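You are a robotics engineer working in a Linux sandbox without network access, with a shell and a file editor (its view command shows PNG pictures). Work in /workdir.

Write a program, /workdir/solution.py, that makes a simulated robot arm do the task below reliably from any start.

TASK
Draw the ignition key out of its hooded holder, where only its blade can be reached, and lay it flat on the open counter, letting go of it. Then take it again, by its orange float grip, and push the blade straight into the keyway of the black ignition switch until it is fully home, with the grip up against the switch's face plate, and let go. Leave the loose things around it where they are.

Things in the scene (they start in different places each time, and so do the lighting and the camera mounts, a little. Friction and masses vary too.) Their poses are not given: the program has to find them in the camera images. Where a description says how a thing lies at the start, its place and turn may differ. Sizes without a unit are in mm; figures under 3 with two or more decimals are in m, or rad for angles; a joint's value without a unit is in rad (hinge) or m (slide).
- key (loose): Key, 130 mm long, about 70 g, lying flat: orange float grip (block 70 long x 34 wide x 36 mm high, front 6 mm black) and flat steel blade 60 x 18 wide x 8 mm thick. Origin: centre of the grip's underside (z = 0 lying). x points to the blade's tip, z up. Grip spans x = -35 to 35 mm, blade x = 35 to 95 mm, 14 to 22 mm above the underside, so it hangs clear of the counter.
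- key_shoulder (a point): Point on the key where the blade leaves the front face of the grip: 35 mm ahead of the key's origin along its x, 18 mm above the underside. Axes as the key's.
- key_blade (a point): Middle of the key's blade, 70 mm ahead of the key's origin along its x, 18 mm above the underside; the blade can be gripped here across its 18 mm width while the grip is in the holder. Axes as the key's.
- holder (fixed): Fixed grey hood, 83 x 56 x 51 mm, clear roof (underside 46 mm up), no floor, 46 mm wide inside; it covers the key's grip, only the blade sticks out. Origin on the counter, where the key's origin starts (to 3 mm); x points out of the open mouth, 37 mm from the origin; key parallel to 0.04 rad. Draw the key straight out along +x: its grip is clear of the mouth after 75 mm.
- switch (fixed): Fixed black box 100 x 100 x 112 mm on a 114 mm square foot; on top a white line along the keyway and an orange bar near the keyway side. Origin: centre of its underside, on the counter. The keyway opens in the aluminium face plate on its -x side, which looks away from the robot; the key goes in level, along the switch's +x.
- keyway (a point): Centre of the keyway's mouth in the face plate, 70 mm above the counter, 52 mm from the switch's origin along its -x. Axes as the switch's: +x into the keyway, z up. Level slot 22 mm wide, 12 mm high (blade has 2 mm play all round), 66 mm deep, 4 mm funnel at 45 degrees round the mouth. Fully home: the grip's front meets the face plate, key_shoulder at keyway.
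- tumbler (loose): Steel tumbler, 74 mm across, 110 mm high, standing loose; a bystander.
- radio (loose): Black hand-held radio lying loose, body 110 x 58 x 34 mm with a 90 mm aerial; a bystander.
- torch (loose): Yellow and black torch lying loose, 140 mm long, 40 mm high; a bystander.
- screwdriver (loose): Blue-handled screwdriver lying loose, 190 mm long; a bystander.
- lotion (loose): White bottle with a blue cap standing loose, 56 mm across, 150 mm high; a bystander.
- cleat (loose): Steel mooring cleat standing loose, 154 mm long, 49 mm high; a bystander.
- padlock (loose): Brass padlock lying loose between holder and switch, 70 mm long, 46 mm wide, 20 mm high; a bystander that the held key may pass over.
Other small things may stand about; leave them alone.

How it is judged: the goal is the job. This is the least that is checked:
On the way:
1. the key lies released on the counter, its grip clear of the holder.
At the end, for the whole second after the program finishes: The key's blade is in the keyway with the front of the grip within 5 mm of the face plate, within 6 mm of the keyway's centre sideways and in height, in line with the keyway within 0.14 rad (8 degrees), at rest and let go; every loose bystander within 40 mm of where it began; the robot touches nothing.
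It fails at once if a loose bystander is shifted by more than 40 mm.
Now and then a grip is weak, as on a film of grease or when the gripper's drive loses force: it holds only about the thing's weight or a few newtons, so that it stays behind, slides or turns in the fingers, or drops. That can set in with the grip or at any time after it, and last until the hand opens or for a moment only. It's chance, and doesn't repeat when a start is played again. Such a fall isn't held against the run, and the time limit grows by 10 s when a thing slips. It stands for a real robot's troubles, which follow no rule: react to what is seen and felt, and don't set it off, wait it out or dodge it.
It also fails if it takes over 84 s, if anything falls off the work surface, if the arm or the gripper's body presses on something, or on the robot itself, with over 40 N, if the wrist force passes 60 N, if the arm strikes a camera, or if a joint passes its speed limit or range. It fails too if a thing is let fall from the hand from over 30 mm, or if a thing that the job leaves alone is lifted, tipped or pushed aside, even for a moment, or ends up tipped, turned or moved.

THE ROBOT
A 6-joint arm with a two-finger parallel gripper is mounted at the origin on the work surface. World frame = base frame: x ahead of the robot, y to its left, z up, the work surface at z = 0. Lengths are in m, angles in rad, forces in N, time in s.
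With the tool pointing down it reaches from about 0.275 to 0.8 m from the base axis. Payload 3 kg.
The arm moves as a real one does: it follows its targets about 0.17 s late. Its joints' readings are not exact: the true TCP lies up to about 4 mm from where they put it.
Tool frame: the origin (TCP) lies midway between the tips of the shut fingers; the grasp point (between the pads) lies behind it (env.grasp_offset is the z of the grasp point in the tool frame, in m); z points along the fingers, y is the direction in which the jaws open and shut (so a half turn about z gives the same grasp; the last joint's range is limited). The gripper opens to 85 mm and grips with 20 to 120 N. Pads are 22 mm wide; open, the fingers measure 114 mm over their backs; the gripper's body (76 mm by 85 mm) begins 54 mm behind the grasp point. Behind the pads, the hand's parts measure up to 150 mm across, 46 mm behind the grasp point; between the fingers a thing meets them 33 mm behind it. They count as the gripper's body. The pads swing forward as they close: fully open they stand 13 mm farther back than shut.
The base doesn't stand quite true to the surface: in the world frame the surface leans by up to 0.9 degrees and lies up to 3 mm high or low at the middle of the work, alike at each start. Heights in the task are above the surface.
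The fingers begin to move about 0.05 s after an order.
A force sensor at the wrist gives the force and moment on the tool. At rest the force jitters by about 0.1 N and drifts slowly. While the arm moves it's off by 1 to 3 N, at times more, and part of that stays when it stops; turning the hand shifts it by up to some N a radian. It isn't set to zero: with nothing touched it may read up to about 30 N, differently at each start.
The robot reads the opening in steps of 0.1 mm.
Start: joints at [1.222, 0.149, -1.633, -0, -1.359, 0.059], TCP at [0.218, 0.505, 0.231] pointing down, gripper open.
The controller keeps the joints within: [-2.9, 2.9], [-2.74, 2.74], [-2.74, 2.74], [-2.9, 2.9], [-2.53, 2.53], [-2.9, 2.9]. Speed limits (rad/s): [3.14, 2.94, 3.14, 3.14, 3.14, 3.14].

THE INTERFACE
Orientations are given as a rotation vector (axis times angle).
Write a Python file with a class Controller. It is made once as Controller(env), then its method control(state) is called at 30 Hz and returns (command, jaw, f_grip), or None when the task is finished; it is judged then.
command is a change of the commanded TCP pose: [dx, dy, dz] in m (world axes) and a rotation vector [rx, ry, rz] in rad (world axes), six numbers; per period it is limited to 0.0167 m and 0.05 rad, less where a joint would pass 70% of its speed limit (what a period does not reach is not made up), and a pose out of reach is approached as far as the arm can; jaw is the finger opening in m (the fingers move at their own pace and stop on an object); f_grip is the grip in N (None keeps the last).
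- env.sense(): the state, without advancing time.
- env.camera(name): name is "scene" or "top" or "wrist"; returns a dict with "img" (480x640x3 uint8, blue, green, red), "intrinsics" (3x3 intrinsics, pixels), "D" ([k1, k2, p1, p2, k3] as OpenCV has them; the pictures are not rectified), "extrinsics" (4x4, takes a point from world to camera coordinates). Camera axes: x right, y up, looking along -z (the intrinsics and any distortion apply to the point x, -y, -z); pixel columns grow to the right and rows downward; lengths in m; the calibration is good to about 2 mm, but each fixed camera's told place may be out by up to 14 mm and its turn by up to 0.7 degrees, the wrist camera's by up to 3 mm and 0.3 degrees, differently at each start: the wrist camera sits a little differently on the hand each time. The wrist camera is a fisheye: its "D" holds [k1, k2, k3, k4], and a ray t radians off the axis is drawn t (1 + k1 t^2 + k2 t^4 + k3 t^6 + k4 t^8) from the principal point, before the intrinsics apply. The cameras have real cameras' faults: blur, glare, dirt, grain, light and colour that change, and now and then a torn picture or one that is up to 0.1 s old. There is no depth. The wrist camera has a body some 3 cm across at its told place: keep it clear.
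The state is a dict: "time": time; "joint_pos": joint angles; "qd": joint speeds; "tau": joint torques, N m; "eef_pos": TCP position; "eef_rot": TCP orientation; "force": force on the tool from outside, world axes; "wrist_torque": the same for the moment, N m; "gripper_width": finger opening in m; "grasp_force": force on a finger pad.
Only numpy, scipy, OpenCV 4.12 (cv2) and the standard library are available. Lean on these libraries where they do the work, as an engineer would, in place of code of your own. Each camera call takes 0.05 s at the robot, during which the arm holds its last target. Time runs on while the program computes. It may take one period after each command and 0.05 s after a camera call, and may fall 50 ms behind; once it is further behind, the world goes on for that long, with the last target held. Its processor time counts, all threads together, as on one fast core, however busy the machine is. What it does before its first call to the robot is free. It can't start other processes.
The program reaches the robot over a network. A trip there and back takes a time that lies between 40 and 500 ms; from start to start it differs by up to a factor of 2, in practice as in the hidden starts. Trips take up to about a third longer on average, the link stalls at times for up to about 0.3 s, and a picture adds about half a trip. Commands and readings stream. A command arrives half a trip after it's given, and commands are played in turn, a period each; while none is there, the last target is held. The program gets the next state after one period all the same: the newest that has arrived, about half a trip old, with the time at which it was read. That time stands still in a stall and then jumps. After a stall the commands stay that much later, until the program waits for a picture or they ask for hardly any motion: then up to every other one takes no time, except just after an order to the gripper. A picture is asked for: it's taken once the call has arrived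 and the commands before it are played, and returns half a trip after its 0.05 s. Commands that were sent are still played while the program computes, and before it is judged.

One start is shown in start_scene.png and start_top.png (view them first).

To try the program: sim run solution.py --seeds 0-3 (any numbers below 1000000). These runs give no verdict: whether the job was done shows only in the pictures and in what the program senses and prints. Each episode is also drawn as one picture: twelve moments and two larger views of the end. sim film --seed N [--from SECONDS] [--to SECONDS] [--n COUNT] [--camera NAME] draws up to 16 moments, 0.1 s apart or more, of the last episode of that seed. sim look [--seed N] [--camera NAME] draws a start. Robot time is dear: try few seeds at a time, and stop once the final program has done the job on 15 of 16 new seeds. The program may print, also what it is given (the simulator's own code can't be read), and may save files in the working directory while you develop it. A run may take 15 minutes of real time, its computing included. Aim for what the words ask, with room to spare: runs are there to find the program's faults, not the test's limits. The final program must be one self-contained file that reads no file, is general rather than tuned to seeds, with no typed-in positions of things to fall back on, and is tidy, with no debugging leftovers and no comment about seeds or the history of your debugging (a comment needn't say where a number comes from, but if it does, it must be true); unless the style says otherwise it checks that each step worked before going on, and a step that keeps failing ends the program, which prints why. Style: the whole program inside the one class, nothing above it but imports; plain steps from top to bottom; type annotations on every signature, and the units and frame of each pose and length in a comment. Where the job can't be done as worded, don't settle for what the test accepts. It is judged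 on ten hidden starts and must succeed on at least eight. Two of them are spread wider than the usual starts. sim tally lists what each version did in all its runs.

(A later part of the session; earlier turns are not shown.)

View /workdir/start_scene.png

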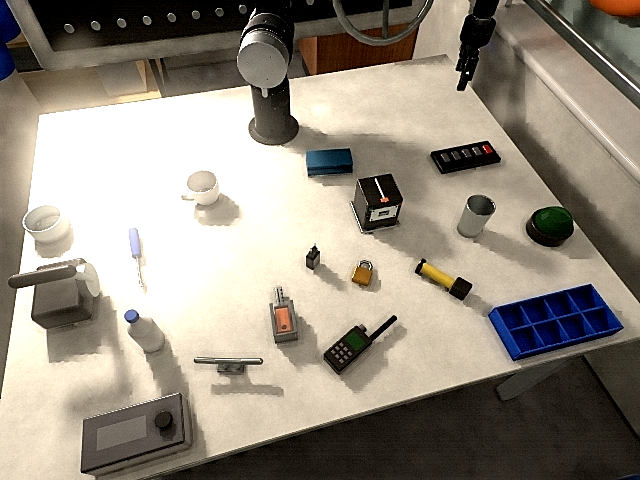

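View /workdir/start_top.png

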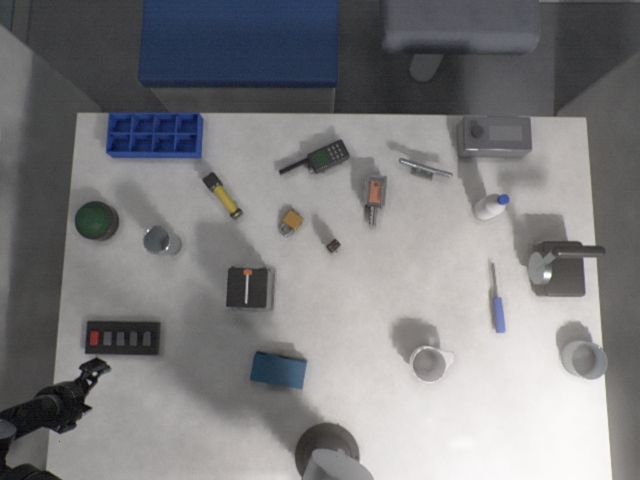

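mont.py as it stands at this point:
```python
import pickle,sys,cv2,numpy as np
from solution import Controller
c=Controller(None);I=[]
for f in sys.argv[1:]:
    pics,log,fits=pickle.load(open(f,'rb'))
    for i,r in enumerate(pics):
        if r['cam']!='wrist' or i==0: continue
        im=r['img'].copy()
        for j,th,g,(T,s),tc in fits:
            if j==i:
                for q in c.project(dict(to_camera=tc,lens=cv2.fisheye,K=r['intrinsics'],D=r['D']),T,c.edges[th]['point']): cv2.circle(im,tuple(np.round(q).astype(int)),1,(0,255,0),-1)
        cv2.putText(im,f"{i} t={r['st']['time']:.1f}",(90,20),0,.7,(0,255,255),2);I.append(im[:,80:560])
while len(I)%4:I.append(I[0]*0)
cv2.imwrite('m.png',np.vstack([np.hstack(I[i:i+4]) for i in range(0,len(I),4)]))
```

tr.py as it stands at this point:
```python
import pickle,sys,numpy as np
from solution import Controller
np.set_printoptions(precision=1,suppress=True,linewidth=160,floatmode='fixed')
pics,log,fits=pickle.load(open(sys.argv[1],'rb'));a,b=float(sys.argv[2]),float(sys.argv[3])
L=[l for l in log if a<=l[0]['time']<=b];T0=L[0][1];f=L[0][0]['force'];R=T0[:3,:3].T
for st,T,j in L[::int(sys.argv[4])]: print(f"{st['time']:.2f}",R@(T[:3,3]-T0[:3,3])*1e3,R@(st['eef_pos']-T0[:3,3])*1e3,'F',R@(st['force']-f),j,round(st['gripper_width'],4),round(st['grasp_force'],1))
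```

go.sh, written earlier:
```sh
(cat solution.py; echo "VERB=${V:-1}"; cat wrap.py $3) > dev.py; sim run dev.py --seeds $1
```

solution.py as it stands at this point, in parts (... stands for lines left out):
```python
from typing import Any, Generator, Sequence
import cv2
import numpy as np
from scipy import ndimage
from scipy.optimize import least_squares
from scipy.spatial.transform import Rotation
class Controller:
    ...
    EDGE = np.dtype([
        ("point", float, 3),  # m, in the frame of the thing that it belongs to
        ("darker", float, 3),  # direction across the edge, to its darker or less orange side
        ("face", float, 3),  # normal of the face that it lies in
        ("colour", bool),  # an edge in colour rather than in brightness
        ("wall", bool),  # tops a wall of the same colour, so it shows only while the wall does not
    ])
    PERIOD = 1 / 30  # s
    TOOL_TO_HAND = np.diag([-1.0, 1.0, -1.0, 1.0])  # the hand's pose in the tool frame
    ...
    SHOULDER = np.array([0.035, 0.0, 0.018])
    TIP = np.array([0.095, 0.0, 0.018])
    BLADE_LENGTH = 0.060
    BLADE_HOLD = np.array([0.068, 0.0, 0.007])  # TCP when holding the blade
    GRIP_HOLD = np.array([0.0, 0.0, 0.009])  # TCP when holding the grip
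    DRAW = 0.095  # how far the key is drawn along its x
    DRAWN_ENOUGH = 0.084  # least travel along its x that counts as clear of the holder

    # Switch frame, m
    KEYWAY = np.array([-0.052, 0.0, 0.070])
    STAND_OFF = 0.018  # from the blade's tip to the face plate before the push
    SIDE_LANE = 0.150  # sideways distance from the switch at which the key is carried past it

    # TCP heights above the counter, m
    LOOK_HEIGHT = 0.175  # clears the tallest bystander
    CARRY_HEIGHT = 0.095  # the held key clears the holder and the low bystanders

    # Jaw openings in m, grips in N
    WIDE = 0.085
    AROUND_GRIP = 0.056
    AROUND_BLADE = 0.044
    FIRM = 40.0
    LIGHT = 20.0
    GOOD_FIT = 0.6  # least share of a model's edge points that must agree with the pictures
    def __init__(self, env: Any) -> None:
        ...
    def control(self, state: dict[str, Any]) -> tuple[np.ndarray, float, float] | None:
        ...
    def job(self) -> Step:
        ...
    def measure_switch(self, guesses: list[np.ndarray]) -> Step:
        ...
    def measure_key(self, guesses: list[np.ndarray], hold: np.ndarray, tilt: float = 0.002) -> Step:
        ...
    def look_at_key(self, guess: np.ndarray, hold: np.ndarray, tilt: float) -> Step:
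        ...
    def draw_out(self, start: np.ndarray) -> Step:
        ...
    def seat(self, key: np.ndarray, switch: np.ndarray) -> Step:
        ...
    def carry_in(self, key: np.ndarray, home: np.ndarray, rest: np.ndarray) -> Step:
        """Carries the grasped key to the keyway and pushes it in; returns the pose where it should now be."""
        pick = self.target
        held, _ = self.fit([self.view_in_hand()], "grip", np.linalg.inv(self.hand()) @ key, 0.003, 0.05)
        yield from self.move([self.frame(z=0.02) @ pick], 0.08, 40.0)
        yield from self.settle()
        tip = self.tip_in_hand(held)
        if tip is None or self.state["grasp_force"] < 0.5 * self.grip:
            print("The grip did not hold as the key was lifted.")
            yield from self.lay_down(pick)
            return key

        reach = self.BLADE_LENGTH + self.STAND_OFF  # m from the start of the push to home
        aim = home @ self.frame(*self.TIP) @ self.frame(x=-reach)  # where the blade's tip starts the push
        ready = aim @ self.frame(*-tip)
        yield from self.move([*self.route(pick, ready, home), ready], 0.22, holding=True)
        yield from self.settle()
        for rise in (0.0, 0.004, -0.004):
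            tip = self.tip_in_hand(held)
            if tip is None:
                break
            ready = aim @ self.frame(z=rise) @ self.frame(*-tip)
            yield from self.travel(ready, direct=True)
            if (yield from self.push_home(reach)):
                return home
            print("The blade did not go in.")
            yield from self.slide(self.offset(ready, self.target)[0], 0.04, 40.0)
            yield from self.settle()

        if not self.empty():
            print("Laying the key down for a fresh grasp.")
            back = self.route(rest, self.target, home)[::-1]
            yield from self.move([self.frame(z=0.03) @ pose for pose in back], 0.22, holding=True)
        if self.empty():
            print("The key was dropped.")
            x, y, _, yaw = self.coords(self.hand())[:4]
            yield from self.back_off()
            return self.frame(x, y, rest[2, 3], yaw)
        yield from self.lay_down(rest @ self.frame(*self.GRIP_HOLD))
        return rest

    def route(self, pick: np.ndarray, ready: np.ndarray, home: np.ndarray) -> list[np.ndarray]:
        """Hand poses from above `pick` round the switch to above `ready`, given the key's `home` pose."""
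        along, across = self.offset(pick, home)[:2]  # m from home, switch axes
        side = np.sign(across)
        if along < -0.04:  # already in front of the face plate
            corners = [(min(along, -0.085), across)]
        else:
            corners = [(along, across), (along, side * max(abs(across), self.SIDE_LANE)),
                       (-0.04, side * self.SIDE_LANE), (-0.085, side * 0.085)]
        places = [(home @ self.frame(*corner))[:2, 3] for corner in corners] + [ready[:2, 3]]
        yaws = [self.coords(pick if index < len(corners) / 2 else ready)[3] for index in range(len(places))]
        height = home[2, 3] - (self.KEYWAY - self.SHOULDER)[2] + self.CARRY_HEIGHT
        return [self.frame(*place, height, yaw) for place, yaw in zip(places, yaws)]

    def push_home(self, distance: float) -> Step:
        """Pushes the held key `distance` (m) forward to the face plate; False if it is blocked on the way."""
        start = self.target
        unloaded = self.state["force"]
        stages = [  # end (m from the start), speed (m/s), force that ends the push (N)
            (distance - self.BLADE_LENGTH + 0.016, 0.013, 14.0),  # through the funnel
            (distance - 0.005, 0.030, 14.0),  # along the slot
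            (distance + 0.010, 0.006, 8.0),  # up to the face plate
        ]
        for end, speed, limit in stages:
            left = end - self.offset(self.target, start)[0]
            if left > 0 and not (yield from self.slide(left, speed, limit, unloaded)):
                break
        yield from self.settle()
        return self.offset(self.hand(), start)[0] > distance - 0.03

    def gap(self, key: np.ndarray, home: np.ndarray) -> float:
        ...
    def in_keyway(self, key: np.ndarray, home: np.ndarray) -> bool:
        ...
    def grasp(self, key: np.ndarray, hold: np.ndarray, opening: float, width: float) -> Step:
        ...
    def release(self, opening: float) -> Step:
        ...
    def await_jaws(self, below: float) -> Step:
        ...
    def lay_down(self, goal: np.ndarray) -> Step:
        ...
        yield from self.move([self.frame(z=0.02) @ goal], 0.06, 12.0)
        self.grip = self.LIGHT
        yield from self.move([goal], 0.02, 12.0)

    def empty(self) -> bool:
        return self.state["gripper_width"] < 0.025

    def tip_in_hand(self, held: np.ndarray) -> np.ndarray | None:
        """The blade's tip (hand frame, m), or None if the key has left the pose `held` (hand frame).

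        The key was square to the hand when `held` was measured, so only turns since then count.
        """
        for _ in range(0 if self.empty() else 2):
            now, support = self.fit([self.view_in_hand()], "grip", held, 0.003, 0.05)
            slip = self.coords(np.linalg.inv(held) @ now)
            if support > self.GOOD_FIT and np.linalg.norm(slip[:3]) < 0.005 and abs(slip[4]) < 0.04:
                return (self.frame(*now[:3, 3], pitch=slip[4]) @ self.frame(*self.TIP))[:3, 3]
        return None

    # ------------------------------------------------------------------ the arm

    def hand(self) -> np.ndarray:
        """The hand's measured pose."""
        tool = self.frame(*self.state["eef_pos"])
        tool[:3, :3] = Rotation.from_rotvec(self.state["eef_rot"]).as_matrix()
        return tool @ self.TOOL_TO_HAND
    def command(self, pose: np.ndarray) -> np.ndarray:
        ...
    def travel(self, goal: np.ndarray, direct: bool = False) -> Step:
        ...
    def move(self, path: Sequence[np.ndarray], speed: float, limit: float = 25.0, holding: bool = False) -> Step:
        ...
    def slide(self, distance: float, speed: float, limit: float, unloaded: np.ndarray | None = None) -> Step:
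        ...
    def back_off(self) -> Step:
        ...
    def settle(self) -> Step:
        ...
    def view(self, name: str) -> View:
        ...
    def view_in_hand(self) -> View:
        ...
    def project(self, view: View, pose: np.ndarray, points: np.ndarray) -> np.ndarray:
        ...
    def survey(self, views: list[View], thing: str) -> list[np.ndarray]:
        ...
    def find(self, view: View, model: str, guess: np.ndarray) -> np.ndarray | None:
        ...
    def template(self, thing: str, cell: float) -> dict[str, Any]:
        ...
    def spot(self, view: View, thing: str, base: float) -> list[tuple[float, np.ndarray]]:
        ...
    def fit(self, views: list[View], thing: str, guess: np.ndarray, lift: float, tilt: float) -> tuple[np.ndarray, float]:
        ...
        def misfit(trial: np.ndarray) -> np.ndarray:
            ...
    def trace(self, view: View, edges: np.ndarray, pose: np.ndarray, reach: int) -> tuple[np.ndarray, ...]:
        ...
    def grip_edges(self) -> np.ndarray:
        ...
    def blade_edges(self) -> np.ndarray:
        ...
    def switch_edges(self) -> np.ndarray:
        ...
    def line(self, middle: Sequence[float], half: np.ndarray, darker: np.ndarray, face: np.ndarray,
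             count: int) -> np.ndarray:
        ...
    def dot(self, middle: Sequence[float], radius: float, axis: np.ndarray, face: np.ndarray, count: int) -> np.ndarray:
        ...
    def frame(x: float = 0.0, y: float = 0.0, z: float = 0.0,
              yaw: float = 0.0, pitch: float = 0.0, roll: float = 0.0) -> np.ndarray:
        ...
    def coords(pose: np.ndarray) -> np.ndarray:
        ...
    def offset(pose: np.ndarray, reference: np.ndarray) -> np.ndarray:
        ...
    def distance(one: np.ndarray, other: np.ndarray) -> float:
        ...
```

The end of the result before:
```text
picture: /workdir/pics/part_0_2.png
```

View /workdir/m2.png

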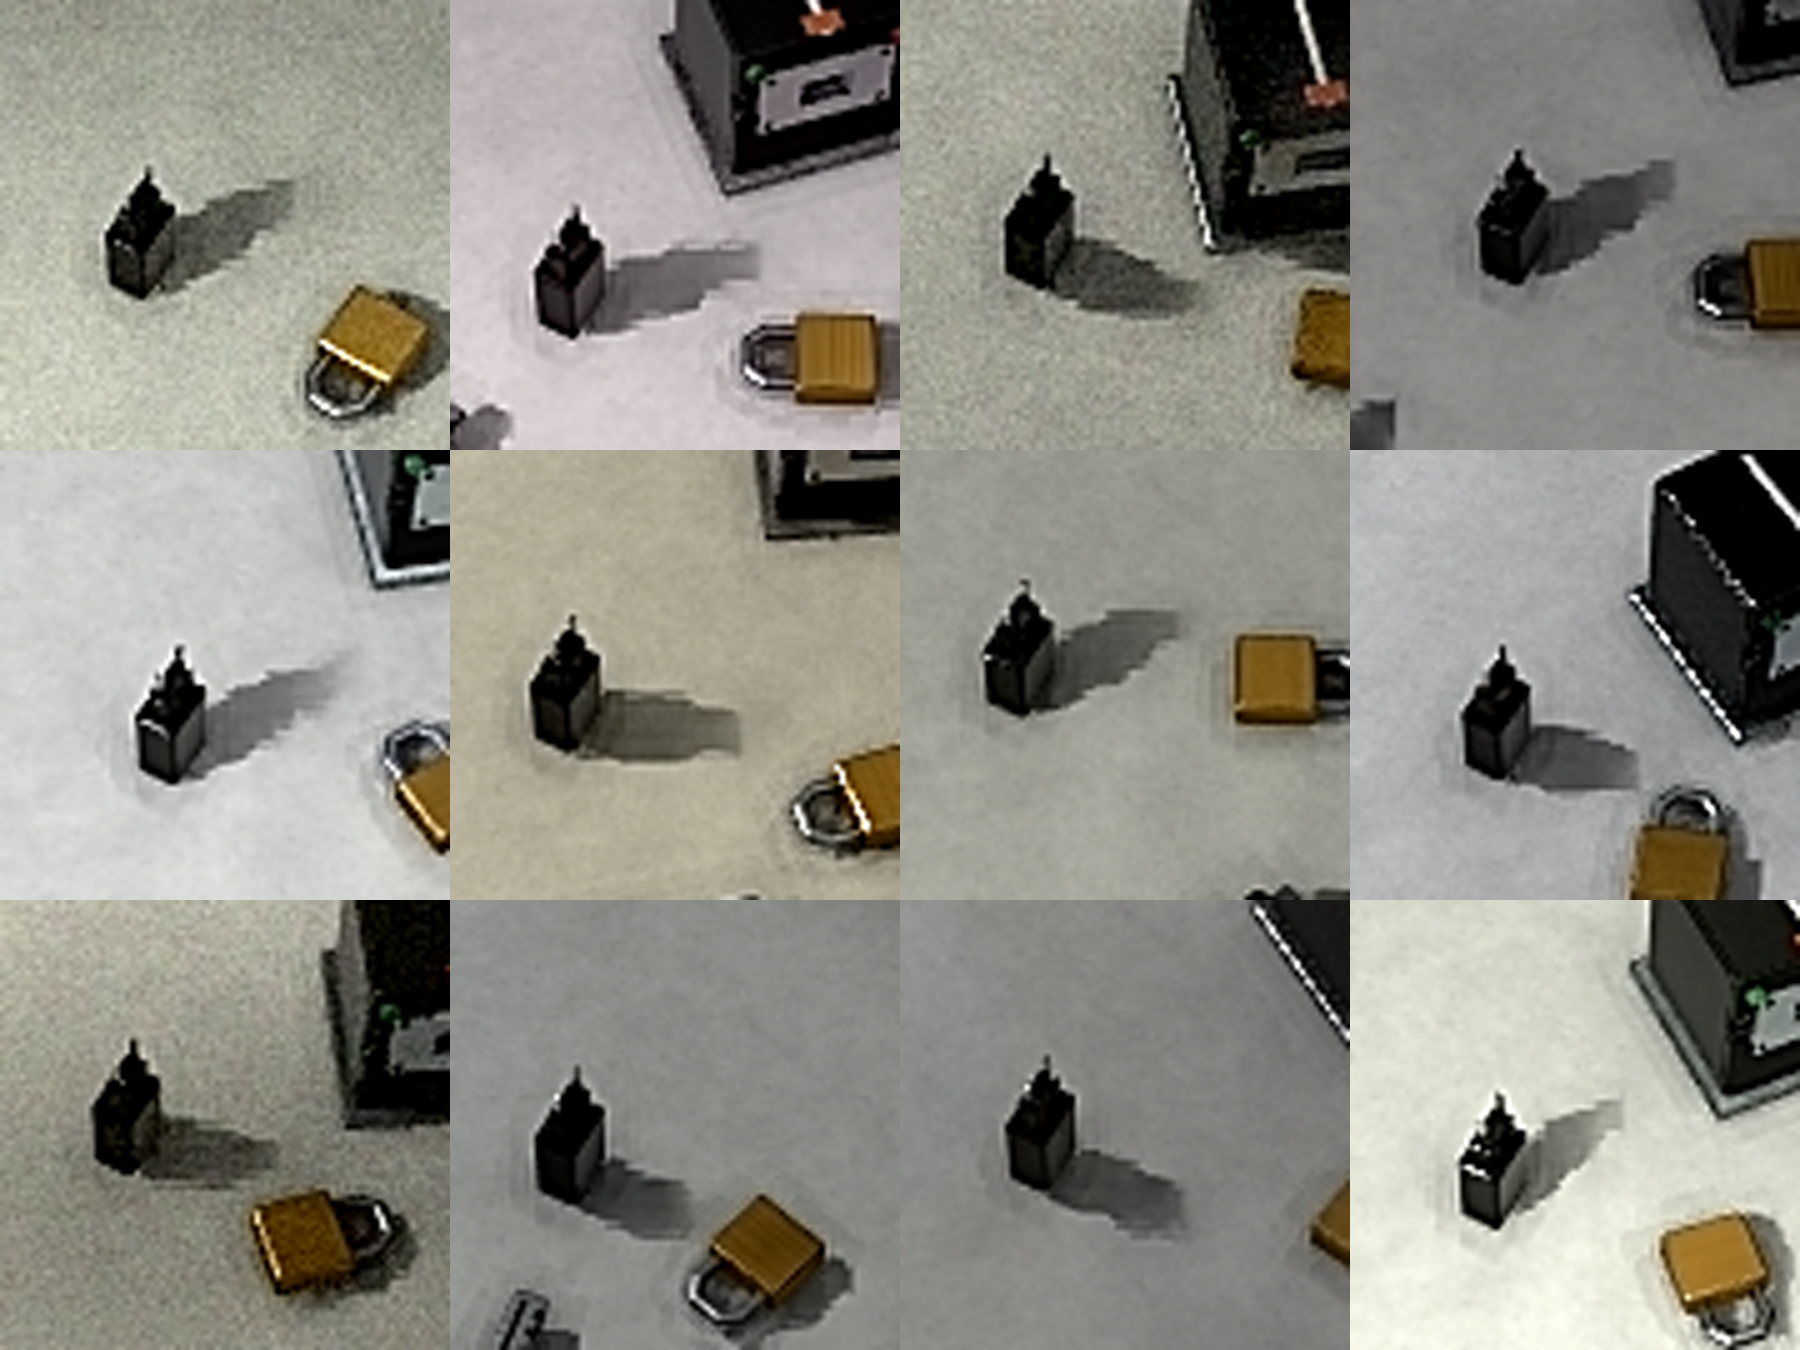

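```bash
cd /workdir; python3 - <<'E'
s=open('solution.py').read()
def rep(a,b):
    global s
    assert s.count(a)==1,a
    s=s.replace(a,b)
rep("CARRY_HEIGHT = 0.095  # the held key clears the holder and the low bystanders","CARRY_HEIGHT = 0.140  # the held key clears the switch and what stands between it and the holder")
rep("SIDE_LANE = 0.150","SIDE_LANE = 0.140")
a=s.index("        along, across = self.offset(pick, home)");b=s.index("    def push_home")
s=s[:a]+'''        along, across = self.offset(pick, home)[:2]  # m from home, switch axes
        corner = home @ self.frame(min(along, -0.07), np.clip(across, -self.SIDE_LANE, self.SIDE_LANE))
        height = home[2, 3] - (self.KEYWAY - self.SHOULDER)[2] + self.CARRY_HEIGHT
        return [self.frame(*pose[:2, 3], height, self.coords(pose)[3]) for pose in (pick, corner, ready)]

'''+s[b:]
rep('''                return (self.frame(*now[:3, 3], pitch=slip[4]) @ self.frame(*self.TIP))[:3, 3]
''','''                before = held[:3, 3] + self.TIP
                after = (self.frame(*now[:3, 3], pitch=slip[4]) @ self.frame(*self.TIP))[:3, 3]
                return after if np.linalg.norm(after - before) > 0.003 else before  # less is the fit's scatter
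''')
rep("self.frame(z=0.03) @ pose for pose in back","self.frame(z=0.02) @ pose for pose in back")
open('solution.py','w').write(s)
E
V=0 sh go.sh 4-12
```

```text
seed 4: ran (39.81 s, 1.89 s of it while the program computed)
  peaks (forces smoothed over 0.04 s; joint_speed as a share of its limit): {'wrist_N': 15.23, 'joint_speed': 0.24}
  printed:
     34.3 push True past home mm [-1.4 -0.5  1.6] Fmax [0.3 1.2 0.4] [-13.2  -0.5  -2.8] end [-12.    0.7  -2.4]
     38.1 key-home [ 0.  -0.9 -4. ] [ 0.019 -0.093  0.012]
    Done: the key is home.
    d/r10_15253_8524.pk
seed 5: ran (42.66 s, 2.25 s of it while the program computed)
  peaks (forces smoothed over 0.04 s; joint_speed as a share of its limit): {'wrist_N': 17.0, 'joint_speed': 0.22}
  printed:
     36.4 push True past home mm [-2.4 -0.4  1.6] Fmax [0.7 1.  0.4] [-13.8  -0.6  -2.6] end [-13.8   1.   -2.3]
     40.9 key-home [-0.7  0.3 -4.8] [ 0.003 -0.079  0.011]
    Done: the key is home.
    d/r11_15252_1667.pk
seed 6: ran (57.09 s, 2.04 s of it while the program computed)
  peaks (forces smoothed over 0.04 s; joint_speed as a share of its limit): {'wrist_N': 17.49, 'joint_speed': 0.28}
  printed:
    The grip did not hold as the key was lifted.
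    The key is not home; taking it again.
     50.8 push True past home mm [-0.3  0.3  1.6] Fmax [0.3 7.9 0.6] [-13.3  -0.6  -2.5] end [-13.3  -0.6  -2.5]
     55.2 key-home [-0.1  1.2 -5.5] [-0.014 -0.088  0.008]
    Done: the key is home.
    d/r12_15254_3796.pk
seed 7: ran (40.28 s, 1.93 s of it while the program computed)
  peaks (forces smoothed over 0.04 s; joint_speed as a share of its limit): {'wrist_N': 14.65, 'joint_speed': 0.2}
  printed:
     34.7 push True past home mm [-1.2 -0.6  1.5] Fmax [0.5 1.2 0.4] [-12.5  -0.6  -2.4] end [-12.5   1.2  -2.4]
     38.6 key-home [-0.3 -0.6 -5.2] [ 0.014 -0.085  0.019]
    Done: the key is home.
    d/r9_15255_2029.pk
seed 8: ran (41.97 s, 1.99 s of it while the program computed)
  peaks (forces smoothed over 0.04 s; joint_speed as a share of its limit): {'wrist_N': 16.66, 'joint_speed': 0.21}
  printed:
     13.6 WEAK 13.6 0.0177
     36.4 push True past home mm [ 0.2 -0.7  1.4] Fmax [0.5 1.7 0.6] [-13.6  -0.4  -2.7] end [-13.6   1.5  -2.7]
     40.3 key-home [-0.7 -1.  -5.8] [ 0.012 -0.084  0.009]
    Done: the key is home.
    d/r13_18413_146.pk
seed 9: ran (42.46 s, 2.27 s of it while the program computed)
  peaks (forces smoothed over 0.04 s; joint_speed as a share of its limit): {'wrist_N': 18.52, 'joint_speed': 0.22}
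  printed:
     36.6 push True past home mm [ 0.  -0.3  0.9] Fmax [0.4 1.8 0.2] [-9.3 -0.5 -4.9] end [-9.3  0.5 -4.9]
     40.6 key-home [-0.2  1.1 -4.7] [-0.003 -0.084  0.012]
    Done: the key is home.
    d/r15_18458_3779.pk
seed 10: ran (41.57 s, 2.19 s of it while the program computed)
  peaks (forces smoothed over 0.04 s; joint_speed as a share of its limit): {'wrist_N': 16.04, 'joint_speed': 0.19}
  printed:
     36.1 push True past home mm [-1.2 -1.   1.4] Fmax [0.2 1.8 0.4] [-14.   -0.4  -2. ] end [-14.    1.6  -2. ]
     39.9 key-home [ 0.  -0.8 -5.1] [-0.003 -0.087  0.003]
    Done: the key is home.
    d/r14_18573_2433.pk
seed 11: ran (40.88 s, 1.77 s of it while the program computed)
  peaks (forces smoothed over 0.04 s; joint_speed as a share of its limit): {'wrist_N': 18.89, 'joint_speed': 0.23}
  printed:
     35.4 push True past home mm [-0.9 -0.7  1.6] Fmax [0.2 0.4 0.2] [-12.2  -0.6  -1.6] end [-12.1   0.2  -1.6]
     39.2 key-home [-0.2  0.6 -3.7] [ 0.002 -0.095  0.013]
    Done: the key is home.
    d/r16_19851_5670.pk
seed 12: ran (42.76 s, 2.19 s of it while the program computed)
  peaks (forces smoothed over 0.04 s; joint_speed as a share of its limit): {'wrist_N': 16.71, 'joint_speed': 0.21}
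  printed:
     36.8 push True past home mm [-0.3 -0.1  1.7] Fmax [0.6 0.7 0.7] [-14.1  -0.4  -2.1] end [-14.1   0.6  -2.1]
     41.0 key-home [-0.4 -2.1 -4.2] [ 0.028 -0.08   0.015]
    Done: the key is home.
    d/r17_21513_2960.pk
seed 4 drawn, picture: /workdir/pics/film_18_4.png
seed 5 drawn, picture: /workdir/pics/film_18_5.png
seed 6 drawn, picture: /workdir/pics/film_18_6.png
seed 7 drawn, picture: /workdir/pics/film_18_7.png
seed 8 drawn, picture: /workdir/pics/film_18_8.png
seed 9 drawn, picture: /workdir/pics/film_18_9.png
seed 10 drawn, picture: /workdir/pics/film_18_10.png
seed 11 drawn, picture: /workdir/pics/film_18_11.png
seed 12 drawn, picture: /workdir/pics/film_18_12.png
9 run
```

```bash
cd /workdir; python3 mont.py d/r12_*; python3 tr.py d/r12_* 22.5 30 5; python3 - <<'E'
import pickle,glob,numpy as np
from solution import Controller as C
np.set_printoptions(precision=4,suppress=True)
for j,th,g,(T,s),tc in pickle.load(open(glob.glob('d/r12_*')[0],'rb'))[2]: print(j,th,C.coords(T),round(s,2))
E
```

View /workdir/m.png

View /workdir/pics/film_18_12.png

```text
22.50 [0.0 0.0 0.0] [34.5  0.5 61.1] F [0.0 0.0 0.0] 0.056 0.056 0.0
22.67 [-14.5  -0.0 -24.4] [22.9 -0.3 42.6] F [ 0.3 -0.3 -0.9] 0.056 0.056 0.0
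22.83 [-21.8  -0.0 -36.8] [ 8.8  0.0 16.8] F [-0.5 -1.0 -1.0] 0.056 0.056 0.0
22.99 [-22.4  -0.0 -37.7] [-5.6  0.0 -7.5] F [ 0.1 -1.0  0.2] 0.056 0.056 0.0
23.17 [-22.4  -0.0 -37.7] [-17.5   0.3 -28.9] F [-0.6  0.7 -1.0] 0.056 0.056 0.0
23.33 [-22.4  -0.0 -37.7] [-21.4   0.3 -36.2] F [-0.6 -0.1 -0.7] 0.056 0.056 0.0
23.49 [-22.4  -0.0 -37.7] [-22.3  -0.1 -36.4] F [-0.4  0.0 -0.4] 0.056 0.056 0.0
24.07 [-22.4  -0.0 -38.5] [-22.1  -0.5 -37.2] F [-0.5 -0.1 -0.1] 0.056 0.056 0.0
24.23 [-22.4   0.1 -45.0] [-22.2  -0.4 -37.2] F [-0.6 -0.2 -0.5] 0.056 0.056 0.0
24.40 [-22.5   0.3 -56.4] [-22.2  -0.5 -37.3] F [-0.7 -0.3 -0.4] 0.056 0.056 0.0
24.57 [-22.5   0.4 -68.0] [-23.4  -1.1 -39.6] F [-0.6 -0.2 -0.0] 0.056 0.056 0.0
24.73 [-22.5   0.5 -79.7] [-25.8  -2.5 -46.7] F [-0.2  0.0  0.3] 0.056 0.056 0.0
24.90 [-22.5   0.5 -91.4] [-23.7  -1.3 -59.9] F [-0.7 -0.9 -0.4] 0.056 0.056 0.0
25.06 [ -22.5    0.5 -101.6] [-23.0  -0.1 -71.8] F [-0.2 -0.7 -0.4] 0.056 0.056 0.0
25.23 [ -22.5    0.5 -105.7] [-22.7   0.1 -84.2] F [-0.3 -0.5 -0.4] 0.056 0.056 0.0
25.40 [ -22.5    0.5 -105.8] [-22.5   0.2 -95.7] F [-0.6 -0.3 -0.6] 0.056 0.056 0.0
25.54 [ -22.5    0.5 -105.8] [ -22.2    0.3 -102.6] F [-1.0 -0.2 -0.7] 0.056 0.056 0.0
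25.73 [ -22.5    0.5 -105.8] [ -22.4    0.3 -105.1] F [-0.5 -0.3 -0.6] 0.0 0.056 0.0
25.89 [ -22.5    0.5 -105.8] [ -22.5    0.2 -105.1] F [-0.5 -0.4 -0.4] 0.0 0.056 0.0
26.07 [ -22.5    0.5 -105.8] [ -22.5    0.2 -105.1] F [-0.4 -0.1 -0.5] 0.0 0.0453 0.0
26.22 [ -22.5    0.5 -105.8] [ -22.8    0.1 -104.9] F [ 0.6  0.5 17.3] 0.0 0.0334 42.6
26.39 [ -22.5    0.5 -105.8] [ -22.6    0.1 -105.1] F [-0.5 -0.4 -0.5] 0.0 0.0334 40.7
26.57 [ -22.5    0.5 -105.8] [ -22.6    0.1 -105.1] F [-0.7 -0.3 -1.0] 0.0 0.0338 10.3
27.13 [ -22.5    0.5 -105.5] [ -22.6    0.2 -105.1] F [-0.8 -0.4 -1.0] 0.0 0.0338 10.3
27.30 [-22.5   0.5 -99.5] [ -22.6    0.1 -105.1] F [-0.4 -0.2 -0.9] 0.0 0.0338 10.3
27.48 [-22.5   0.5 -89.5] [ -22.6    0.1 -105.1] F [-0.5 -0.3 -0.9] 0.0 0.0338 10.3
27.64 [-22.5   0.5 -85.8] [ -22.6    0.1 -105.1] F [-1.0 -0.6 -0.8] 0.0 0.0338 10.3
27.81 [-22.5   0.5 -85.8] [-19.8   2.1 -99.3] F [-0.7 -0.2 -1.3] 0.0 0.0338 10.3
27.98 [-22.5   0.5 -85.8] [-19.8   2.0 -90.2] F [-1.1  0.3 -1.0] 0.0 0.0338 10.3
28.14 [-22.5   0.5 -85.8] [-20.7   1.6 -87.2] F [-0.3 -0.0 -0.5] 0.0 0.0338 10.3
28.71 [-22.5   0.5 -85.8] [-22.5   0.6 -85.3] F [-0.3 -0.3 -1.5] 0.0 0.0338 10.3
28.88 [-22.5   0.5 -85.8] [-22.6   0.6 -85.3] F [-0.6  0.1 -1.5] 0.0 0.0338 10.3
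29.03 [-22.5   0.5 -85.8] [-22.6   0.5 -85.2] F [-0.7 -0.2 -1.4] 0.0 0.0338 10.3
29.21 [-22.5   0.5 -87.3] [-22.6   0.5 -85.2] F [-0.6 -0.1 -1.3] 0.0 0.0338 10.3
29.38 [-22.5   0.5 -90.4] [-22.6   0.5 -85.2] F [-0.4 -0.1 -1.4] 0.0 0.0336 25.7
29.53 [-22.5   0.5 -93.8] [-22.6   0.5 -85.2] F [-0.6 -0.1 -1.3] 0.0 0.0336 25.7
29.71 [-22.5   0.5 -97.1] [-22.7   0.5 -85.2] F [-0.3  0.2 -1.3] 0.0 0.0336 25.7
29.88 [ -22.5    0.5 -100.4] [-24.4  -0.4 -87.6] F [-0.4 -0.3 -0.9] 0.0 0.0336 25.7
3 switch [ 0.5923  0.0525  0.0016 -2.9294  0.      0.    ] 1.0
4 switch [ 0.5924  0.0523  0.0023 -2.9362  0.0001  0.0011] 1.0
5 key [ 0.5564 -0.1953 -0.0003  2.4441  0.0001 -0.    ] 0.93
5 key [ 0.5591 -0.1978 -0.0013 -0.6966 -0.0001  0.    ] 0.45
6 key [ 0.5565 -0.1957  0.      2.444   0.0001 -0.0001] 0.85
7 key [ 0.483  -0.134   0.0003  2.4422 -0.     -0.    ] 0.9
7 key [ 0.4868 -0.1373  0.0009 -0.7017  0.     -0.    ] 0.51
8 key [ 0.4828 -0.1345 -0.0017  2.442  -0.     -0.    ] 0.9
9 grip [-0.0011  0.0021 -0.0063  0.0063 -0.0031  0.0152] 0.87
10 grip [-0.0007  0.0021 -0.0061  0.0159 -0.015   0.0122] 0.87
11 key [ 0.4827 -0.1348 -0.0016  2.4379 -0.      0.    ] 0.9
11 key [ 0.4865 -0.138  -0.0014 -0.708  -0.      0.    ] 0.53
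12 key [ 0.4822 -0.1349 -0.0017  2.4396 -0.0127 -0.0114] 0.88
13 grip [-0.0006  0.0016 -0.0077  0.0065  0.0015  0.0008] 0.89
14 grip [-0.0007  0.0013 -0.0072 -0.0011 -0.0006 -0.0014] 0.76
15 grip [-0.0011  0.003  -0.0083  0.0131  0.02    0.0338] 0.84
16 grip [ 0.6803  0.0701  0.0487 -2.9554 -0.0001  0.    ] 0.91
16 grip [ 0.685   0.0709  0.0482  0.1817 -0.      0.    ] 0.72
17 grip [ 0.6779  0.069   0.0488 -2.95   -0.0876  0.0087] 0.94
```

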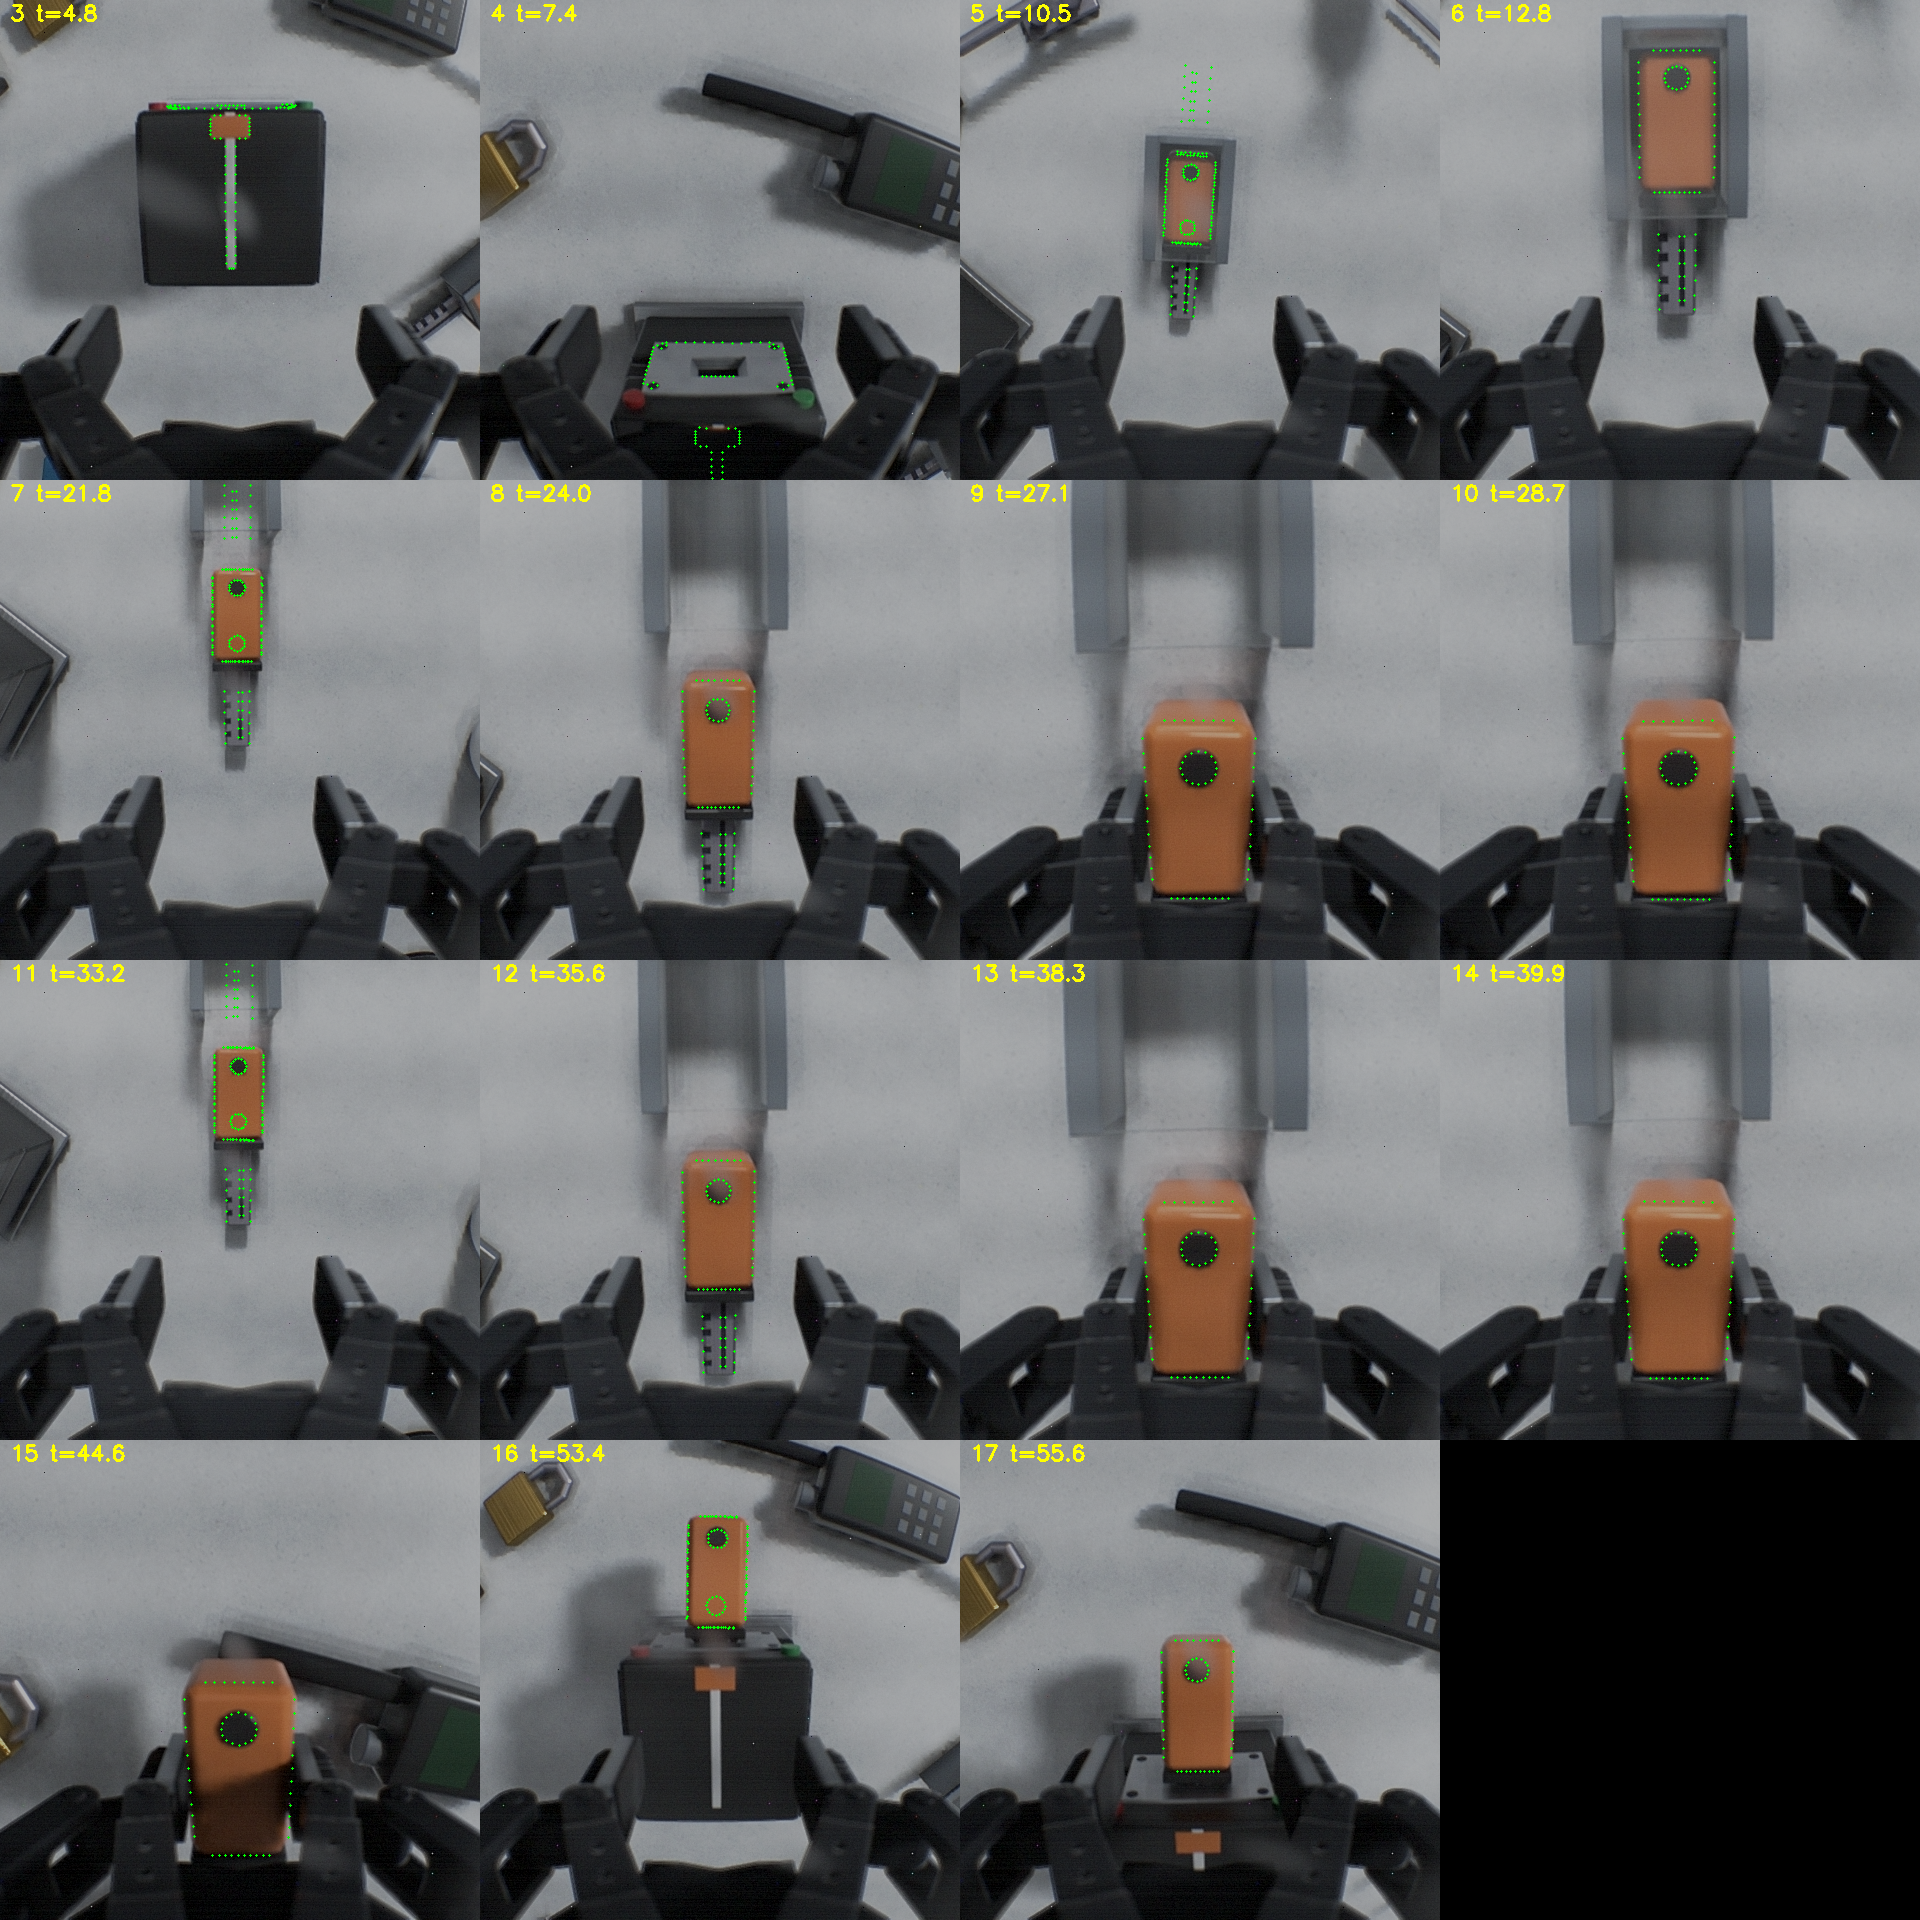

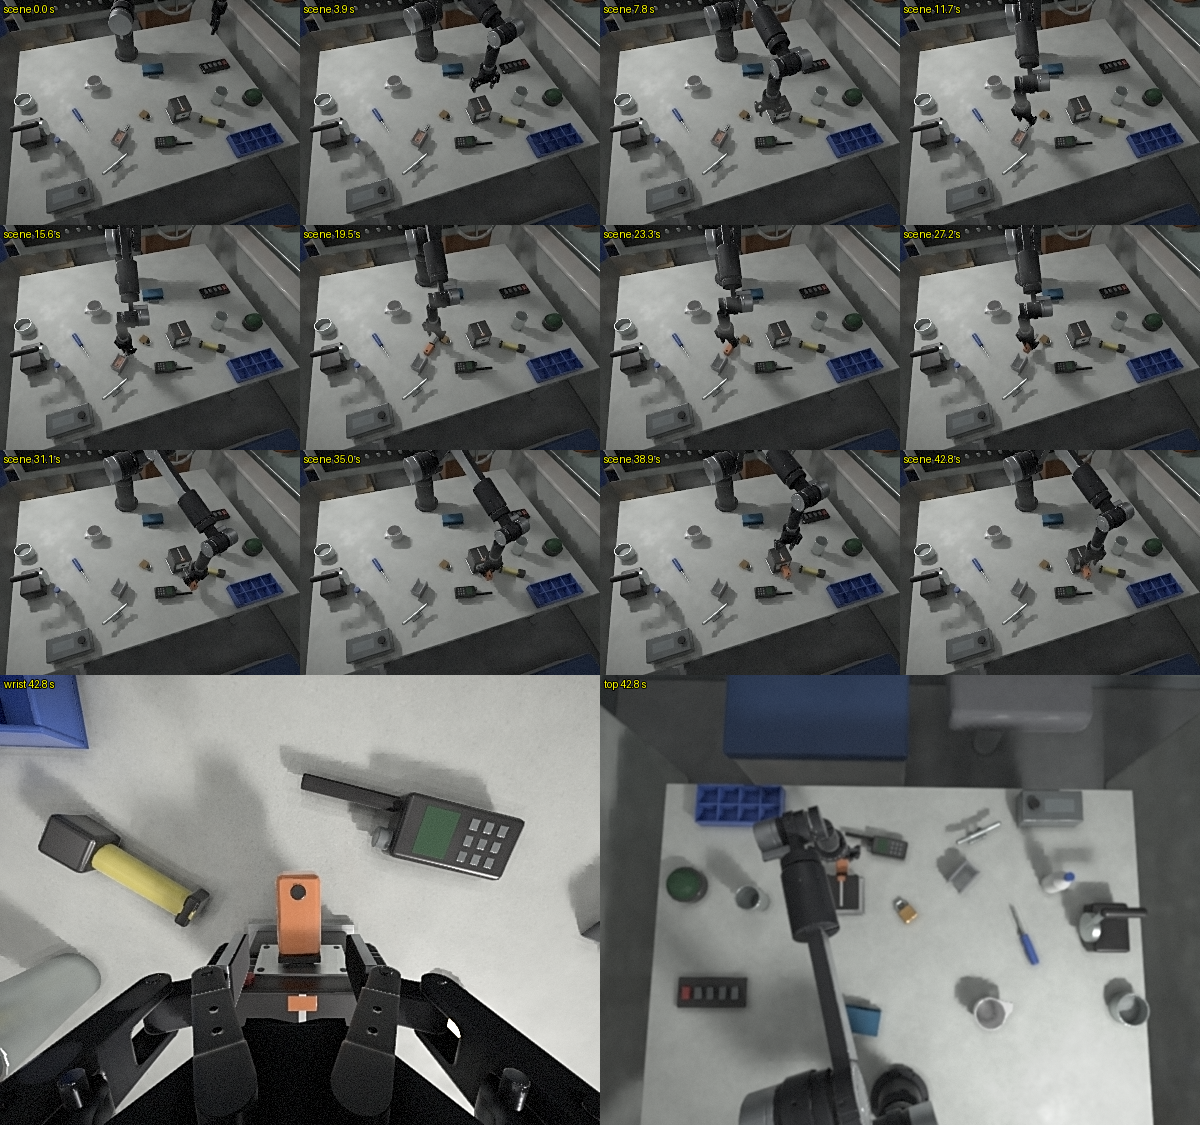

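```bash
cd /workdir; python3 - <<'E'
s=open('solution.py').read()
def rep(a,b):
    global s
    assert s.count(a)==1,a
    s=s.replace(a,b)
rep('''        held, _ = self.fit([self.view_in_hand()], "grip", np.linalg.inv(self.hand()) @ key, 0.003, 0.05)
''','''        grasped = np.linalg.inv(self.hand()) @ key  # the key's pose in the hand frame before the jaws closed
        held, _ = self.fit([self.view_in_hand()], "grip", grasped, 0.003, 0.05)
        tip = self.TIP + (grasped[:3, 3] + held[:3, 3]) / 2  # the blade's tip in the hand frame
        tip[1] = held[1, 3]  # the jaws have centred the key
''')
rep('''        tip = self.tip_in_hand(held)
        if tip is None or self''','''        if self.slip(held) is None or self''')
rep('''            tip = self.tip_in_hand(held)
            if tip is None:
                break
            ready = aim @ self.frame(z=rise) @ self.frame(*-tip)
''','''            slip = self.slip(held)
            if slip is None:
                break
            ready = aim @ self.frame(z=rise) @ self.frame(*-(tip + slip))
''')
a=s.index("    def tip_in_hand(");b=s.index("    # ------------------------------------------------------------------ the arm")
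s=s[:a]+'''    def slip(self, held: np.ndarray) -> np.ndarray | None:
        """How far the blade's tip has moved (hand axes, m) since the key was seen at `held` (hand frame).

        None if the key is gone or has slid or turned too far to go into the keyway.
        """
        for _ in range(0 if self.empty() else 2):
            now, support = self.fit([self.view_in_hand()], "grip", held, 0.003, 0.05)
            x, _, z, _, pitch, _ = self.coords(np.linalg.inv(held) @ now)  # the pads allow no other motion
            if support > self.GOOD_FIT and np.hypot(x, z) < 0.005 and abs(pitch) < 0.05:
                shift = np.array([x, 0.0, z - pitch * self.TIP[0]])
                return np.sign(shift) * np.maximum(abs(shift) - 0.002, 0)  # less than 2 mm is the fit's scatter
        return None

'''+s[b:]
open('solution.py','w').write(s)
E
cat > inj.py <<'E'
_B2=Controller
class Controller(_B2):
    mark=None;done=0
    def arm(s,m):
        if MODE[0]==m and not s.done: s.done=1;s.mark=len(s.log)+int(MODE[1]*30)
    def route(s,*a): s.arm('carry');return super().route(*a)
    def push_home(s,d): s.arm('push');return (yield from super().push_home(d))
    def slide(s,*a): s.arm('draw');return (yield from super().slide(*a))
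    def control(s,st):
        r=super().control(st)
        if r is not None and s.mark and 0<=len(s.log)-s.mark<MODE[3]*30:
            if len(s.log)==s.mark:s.P('INJECT')
            return r[0],max(r[1],MODE[2]),r[2]
        return r
E
inj(){ (cat solution.py; echo "VERB=1;MODE=$2"; cat wrap.py inj.py) > dev_$1.py; sim run dev_$1.py --seeds $1 | awk '/INJECT/{p=1} p||/seed|peaks/'; }
inj 13 "('carry',2.0,.037,.5)"; inj 14 "('push',1.0,.037,.5)"; inj 15 "('carry',1.5,.0342,.3)"; inj 16 "('draw',0.5,.022,3)"
```

```text
seed 13: ran (43.68 s, 4.35 s of it while the program computed)
  peaks (forces smoothed over 0.04 s; joint_speed as a share of its limit): {'wrist_N': 17.6, 'joint_speed': 0.33}
     28.4 INJECT
     28.6 WEAK 0.0 0.0363
    The key was dropped.
     32.1 find key [0.57, 0.25, 0.39, 0.14] None
     33.2 find key [0.54, 0.23, 0.37, 0.24] None
     35.5 find key [0.56, 0.2, 0.35, 0.22] None
     38.4 find key [0.6, 0.51] None
     40.5 find key [0.39, 0.09, 0.46, 0.21] None
    Stopped: the key was not found
    d/r18_27565_1817.pk
seed 13 drawn, picture: /workdir/pics/film_19_13.png
1 run
seed 14: ran (62.36 s, 2.86 s of it while the program computed)
  peaks (forces smoothed over 0.04 s; joint_speed as a share of its limit): {'wrist_N': 14.17, 'joint_speed': 0.23}
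     31.5 INJECT
     31.8 WEAK 0.0 0.0366
     37.3 push True past home mm [ 9.5 -0.4  0.6] Fmax [0.5 0.7 0.9] [-0.7 -0.6 -0.4] end [-0.2 -0.   0.6]
     39.6 find grip [0.32, 0.41] None
     40.7 find key [0.54, 0.24, 0.78, 0.19] [ 0.6917  0.1209 -0.0001  2.7319]
     43.4 fit key 2 [ 0.6904  0.1206 -0.0016  2.7348 -0.0373  0.0009] 0.82
     43.4 key-home [-67.9  13.5 -52.5] [-0.142 -0.038  0.001]
    The key is not home; taking it again.
     46.1 grasp True 0.0334 42.4
     46.1 key-home [-67.9  13.5 -52.5] [-0.142 -0.038  0.001]
     46.1 fit grip 1 [ 0.0004  0.0022 -0.0078  0.0134 -0.0042  0.0133] 0.87
     47.5 fit grip 1 [ 0.      0.0019 -0.0074 -0.0124 -0.0014  0.0192] 0.84
     50.0 fit grip 1 [-0.0003  0.0026 -0.0072  0.0053  0.0061  0.0311] 0.86
     56.5 push True past home mm [ 0.5 -0.4  2.1] Fmax [1.5 4.6 6.2] [-13.1  -0.5  -2.8] end [-13.1   4.6  -2.8]
     58.6 find grip [0.9, 0.72] [0.6318 0.1539 0.0477 2.9067]
     60.6 fit grip 2 [ 0.6296  0.1539  0.0463  2.9111 -0.0837  0.0044] 0.91
     60.6 key-home [-0.4 -2.7 -4.5] [ 0.035 -0.084  0.004]
    Done: the key is home.
    d/r19_29240_4684.pk
seed 14 drawn, picture: /workdir/pics/film_20_14.png
1 run
seed 15: ran (43.84 s, 2.23 s of it while the program computed)
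  peaks (forces smoothed over 0.04 s; joint_speed as a share of its limit): {'wrist_N': 15.68, 'joint_speed': 0.19}
     28.8 INJECT
     29.2 WEAK 5.3 0.0341
     31.2 fit grip 1 [-0.0014 -0.0025 -0.0082 -0.0115 -0.0026 -0.0078] 0.98
     37.9 push True past home mm [ 0.2 -0.7  1.7] Fmax [0.3 1.3 0.4] [-14.2  -0.2  -2.2] end [-14.2   1.3  -2.2]
     40.0 find grip [0.86, 0.72] [ 0.5095  0.3473  0.0464 -2.9326]
     42.0 fit grip 2 [ 0.5074  0.3461  0.0444 -2.9342 -0.0935  0.0148] 0.95
     42.0 key-home [ 0.1 -0.8 -5.6] [ 0.007 -0.094  0.014]
    Done: the key is home.
    d/r20_30868_1664.pk
seed 15 drawn, picture: /workdir/pics/film_21_15.png
1 run
seed 16: ran (56.28 s, 2.41 s of it while the program computed)
  peaks (forces smoothed over 0.04 s; joint_speed as a share of its limit): {'wrist_N': 18.66, 'joint_speed': 0.21}
     16.4 INJECT
     16.6 WEAK 4.2 0.0181
     20.5 find key [0.79, 0.5] [ 0.5736 -0.3371  0.0046  2.6558]
     23.0 fit key 2 [ 0.5748 -0.338   0.0031  2.6565 -0.     -0.0001] 0.79
    The key is not clear of the holder yet; drawing again.
     26.7 grasp True 0.0165 44.1
     32.2 find key [0.82, 0.53] [ 0.5119 -0.3049  0.0036  2.6371]
     34.5 fit key 2 [ 0.512  -0.3053  0.0004  2.6392 -0.0002 -0.0001] 0.87
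     37.2 grasp True 0.0334 42.7
     37.2 fit grip 1 [ 0.001   0.0005 -0.0105  0.0095 -0.0218  0.0064] 0.93
     38.8 fit grip 1 [ 0.0014  0.0007 -0.0105  0.0103 -0.0305  0.0125] 0.94
     43.7 fit grip 1 [ 0.0008  0.0001 -0.0103  0.0022 -0.0184  0.0026] 0.91
     50.5 push True past home mm [ 0.5 -0.5  1.7] Fmax [0.5 1.  0.4] [-13.7  -0.5  -2.4] end [-13.7   0.7  -2.4]
     52.5 find grip [0.88, 0.72] [ 0.5767  0.2378  0.0485 -2.9791]
     54.5 fit grip 2 [ 0.5745  0.2365  0.0469 -2.9924 -0.0923  0.0231] 0.93
     54.5 key-home [-0.  -1.9 -4.4] [ 0.036 -0.093  0.022]
    Done: the key is home.
    d/r21_32139_4156.pk
seed 16 drawn, picture: /workdir/pics/film_22_16.png
1 run
```

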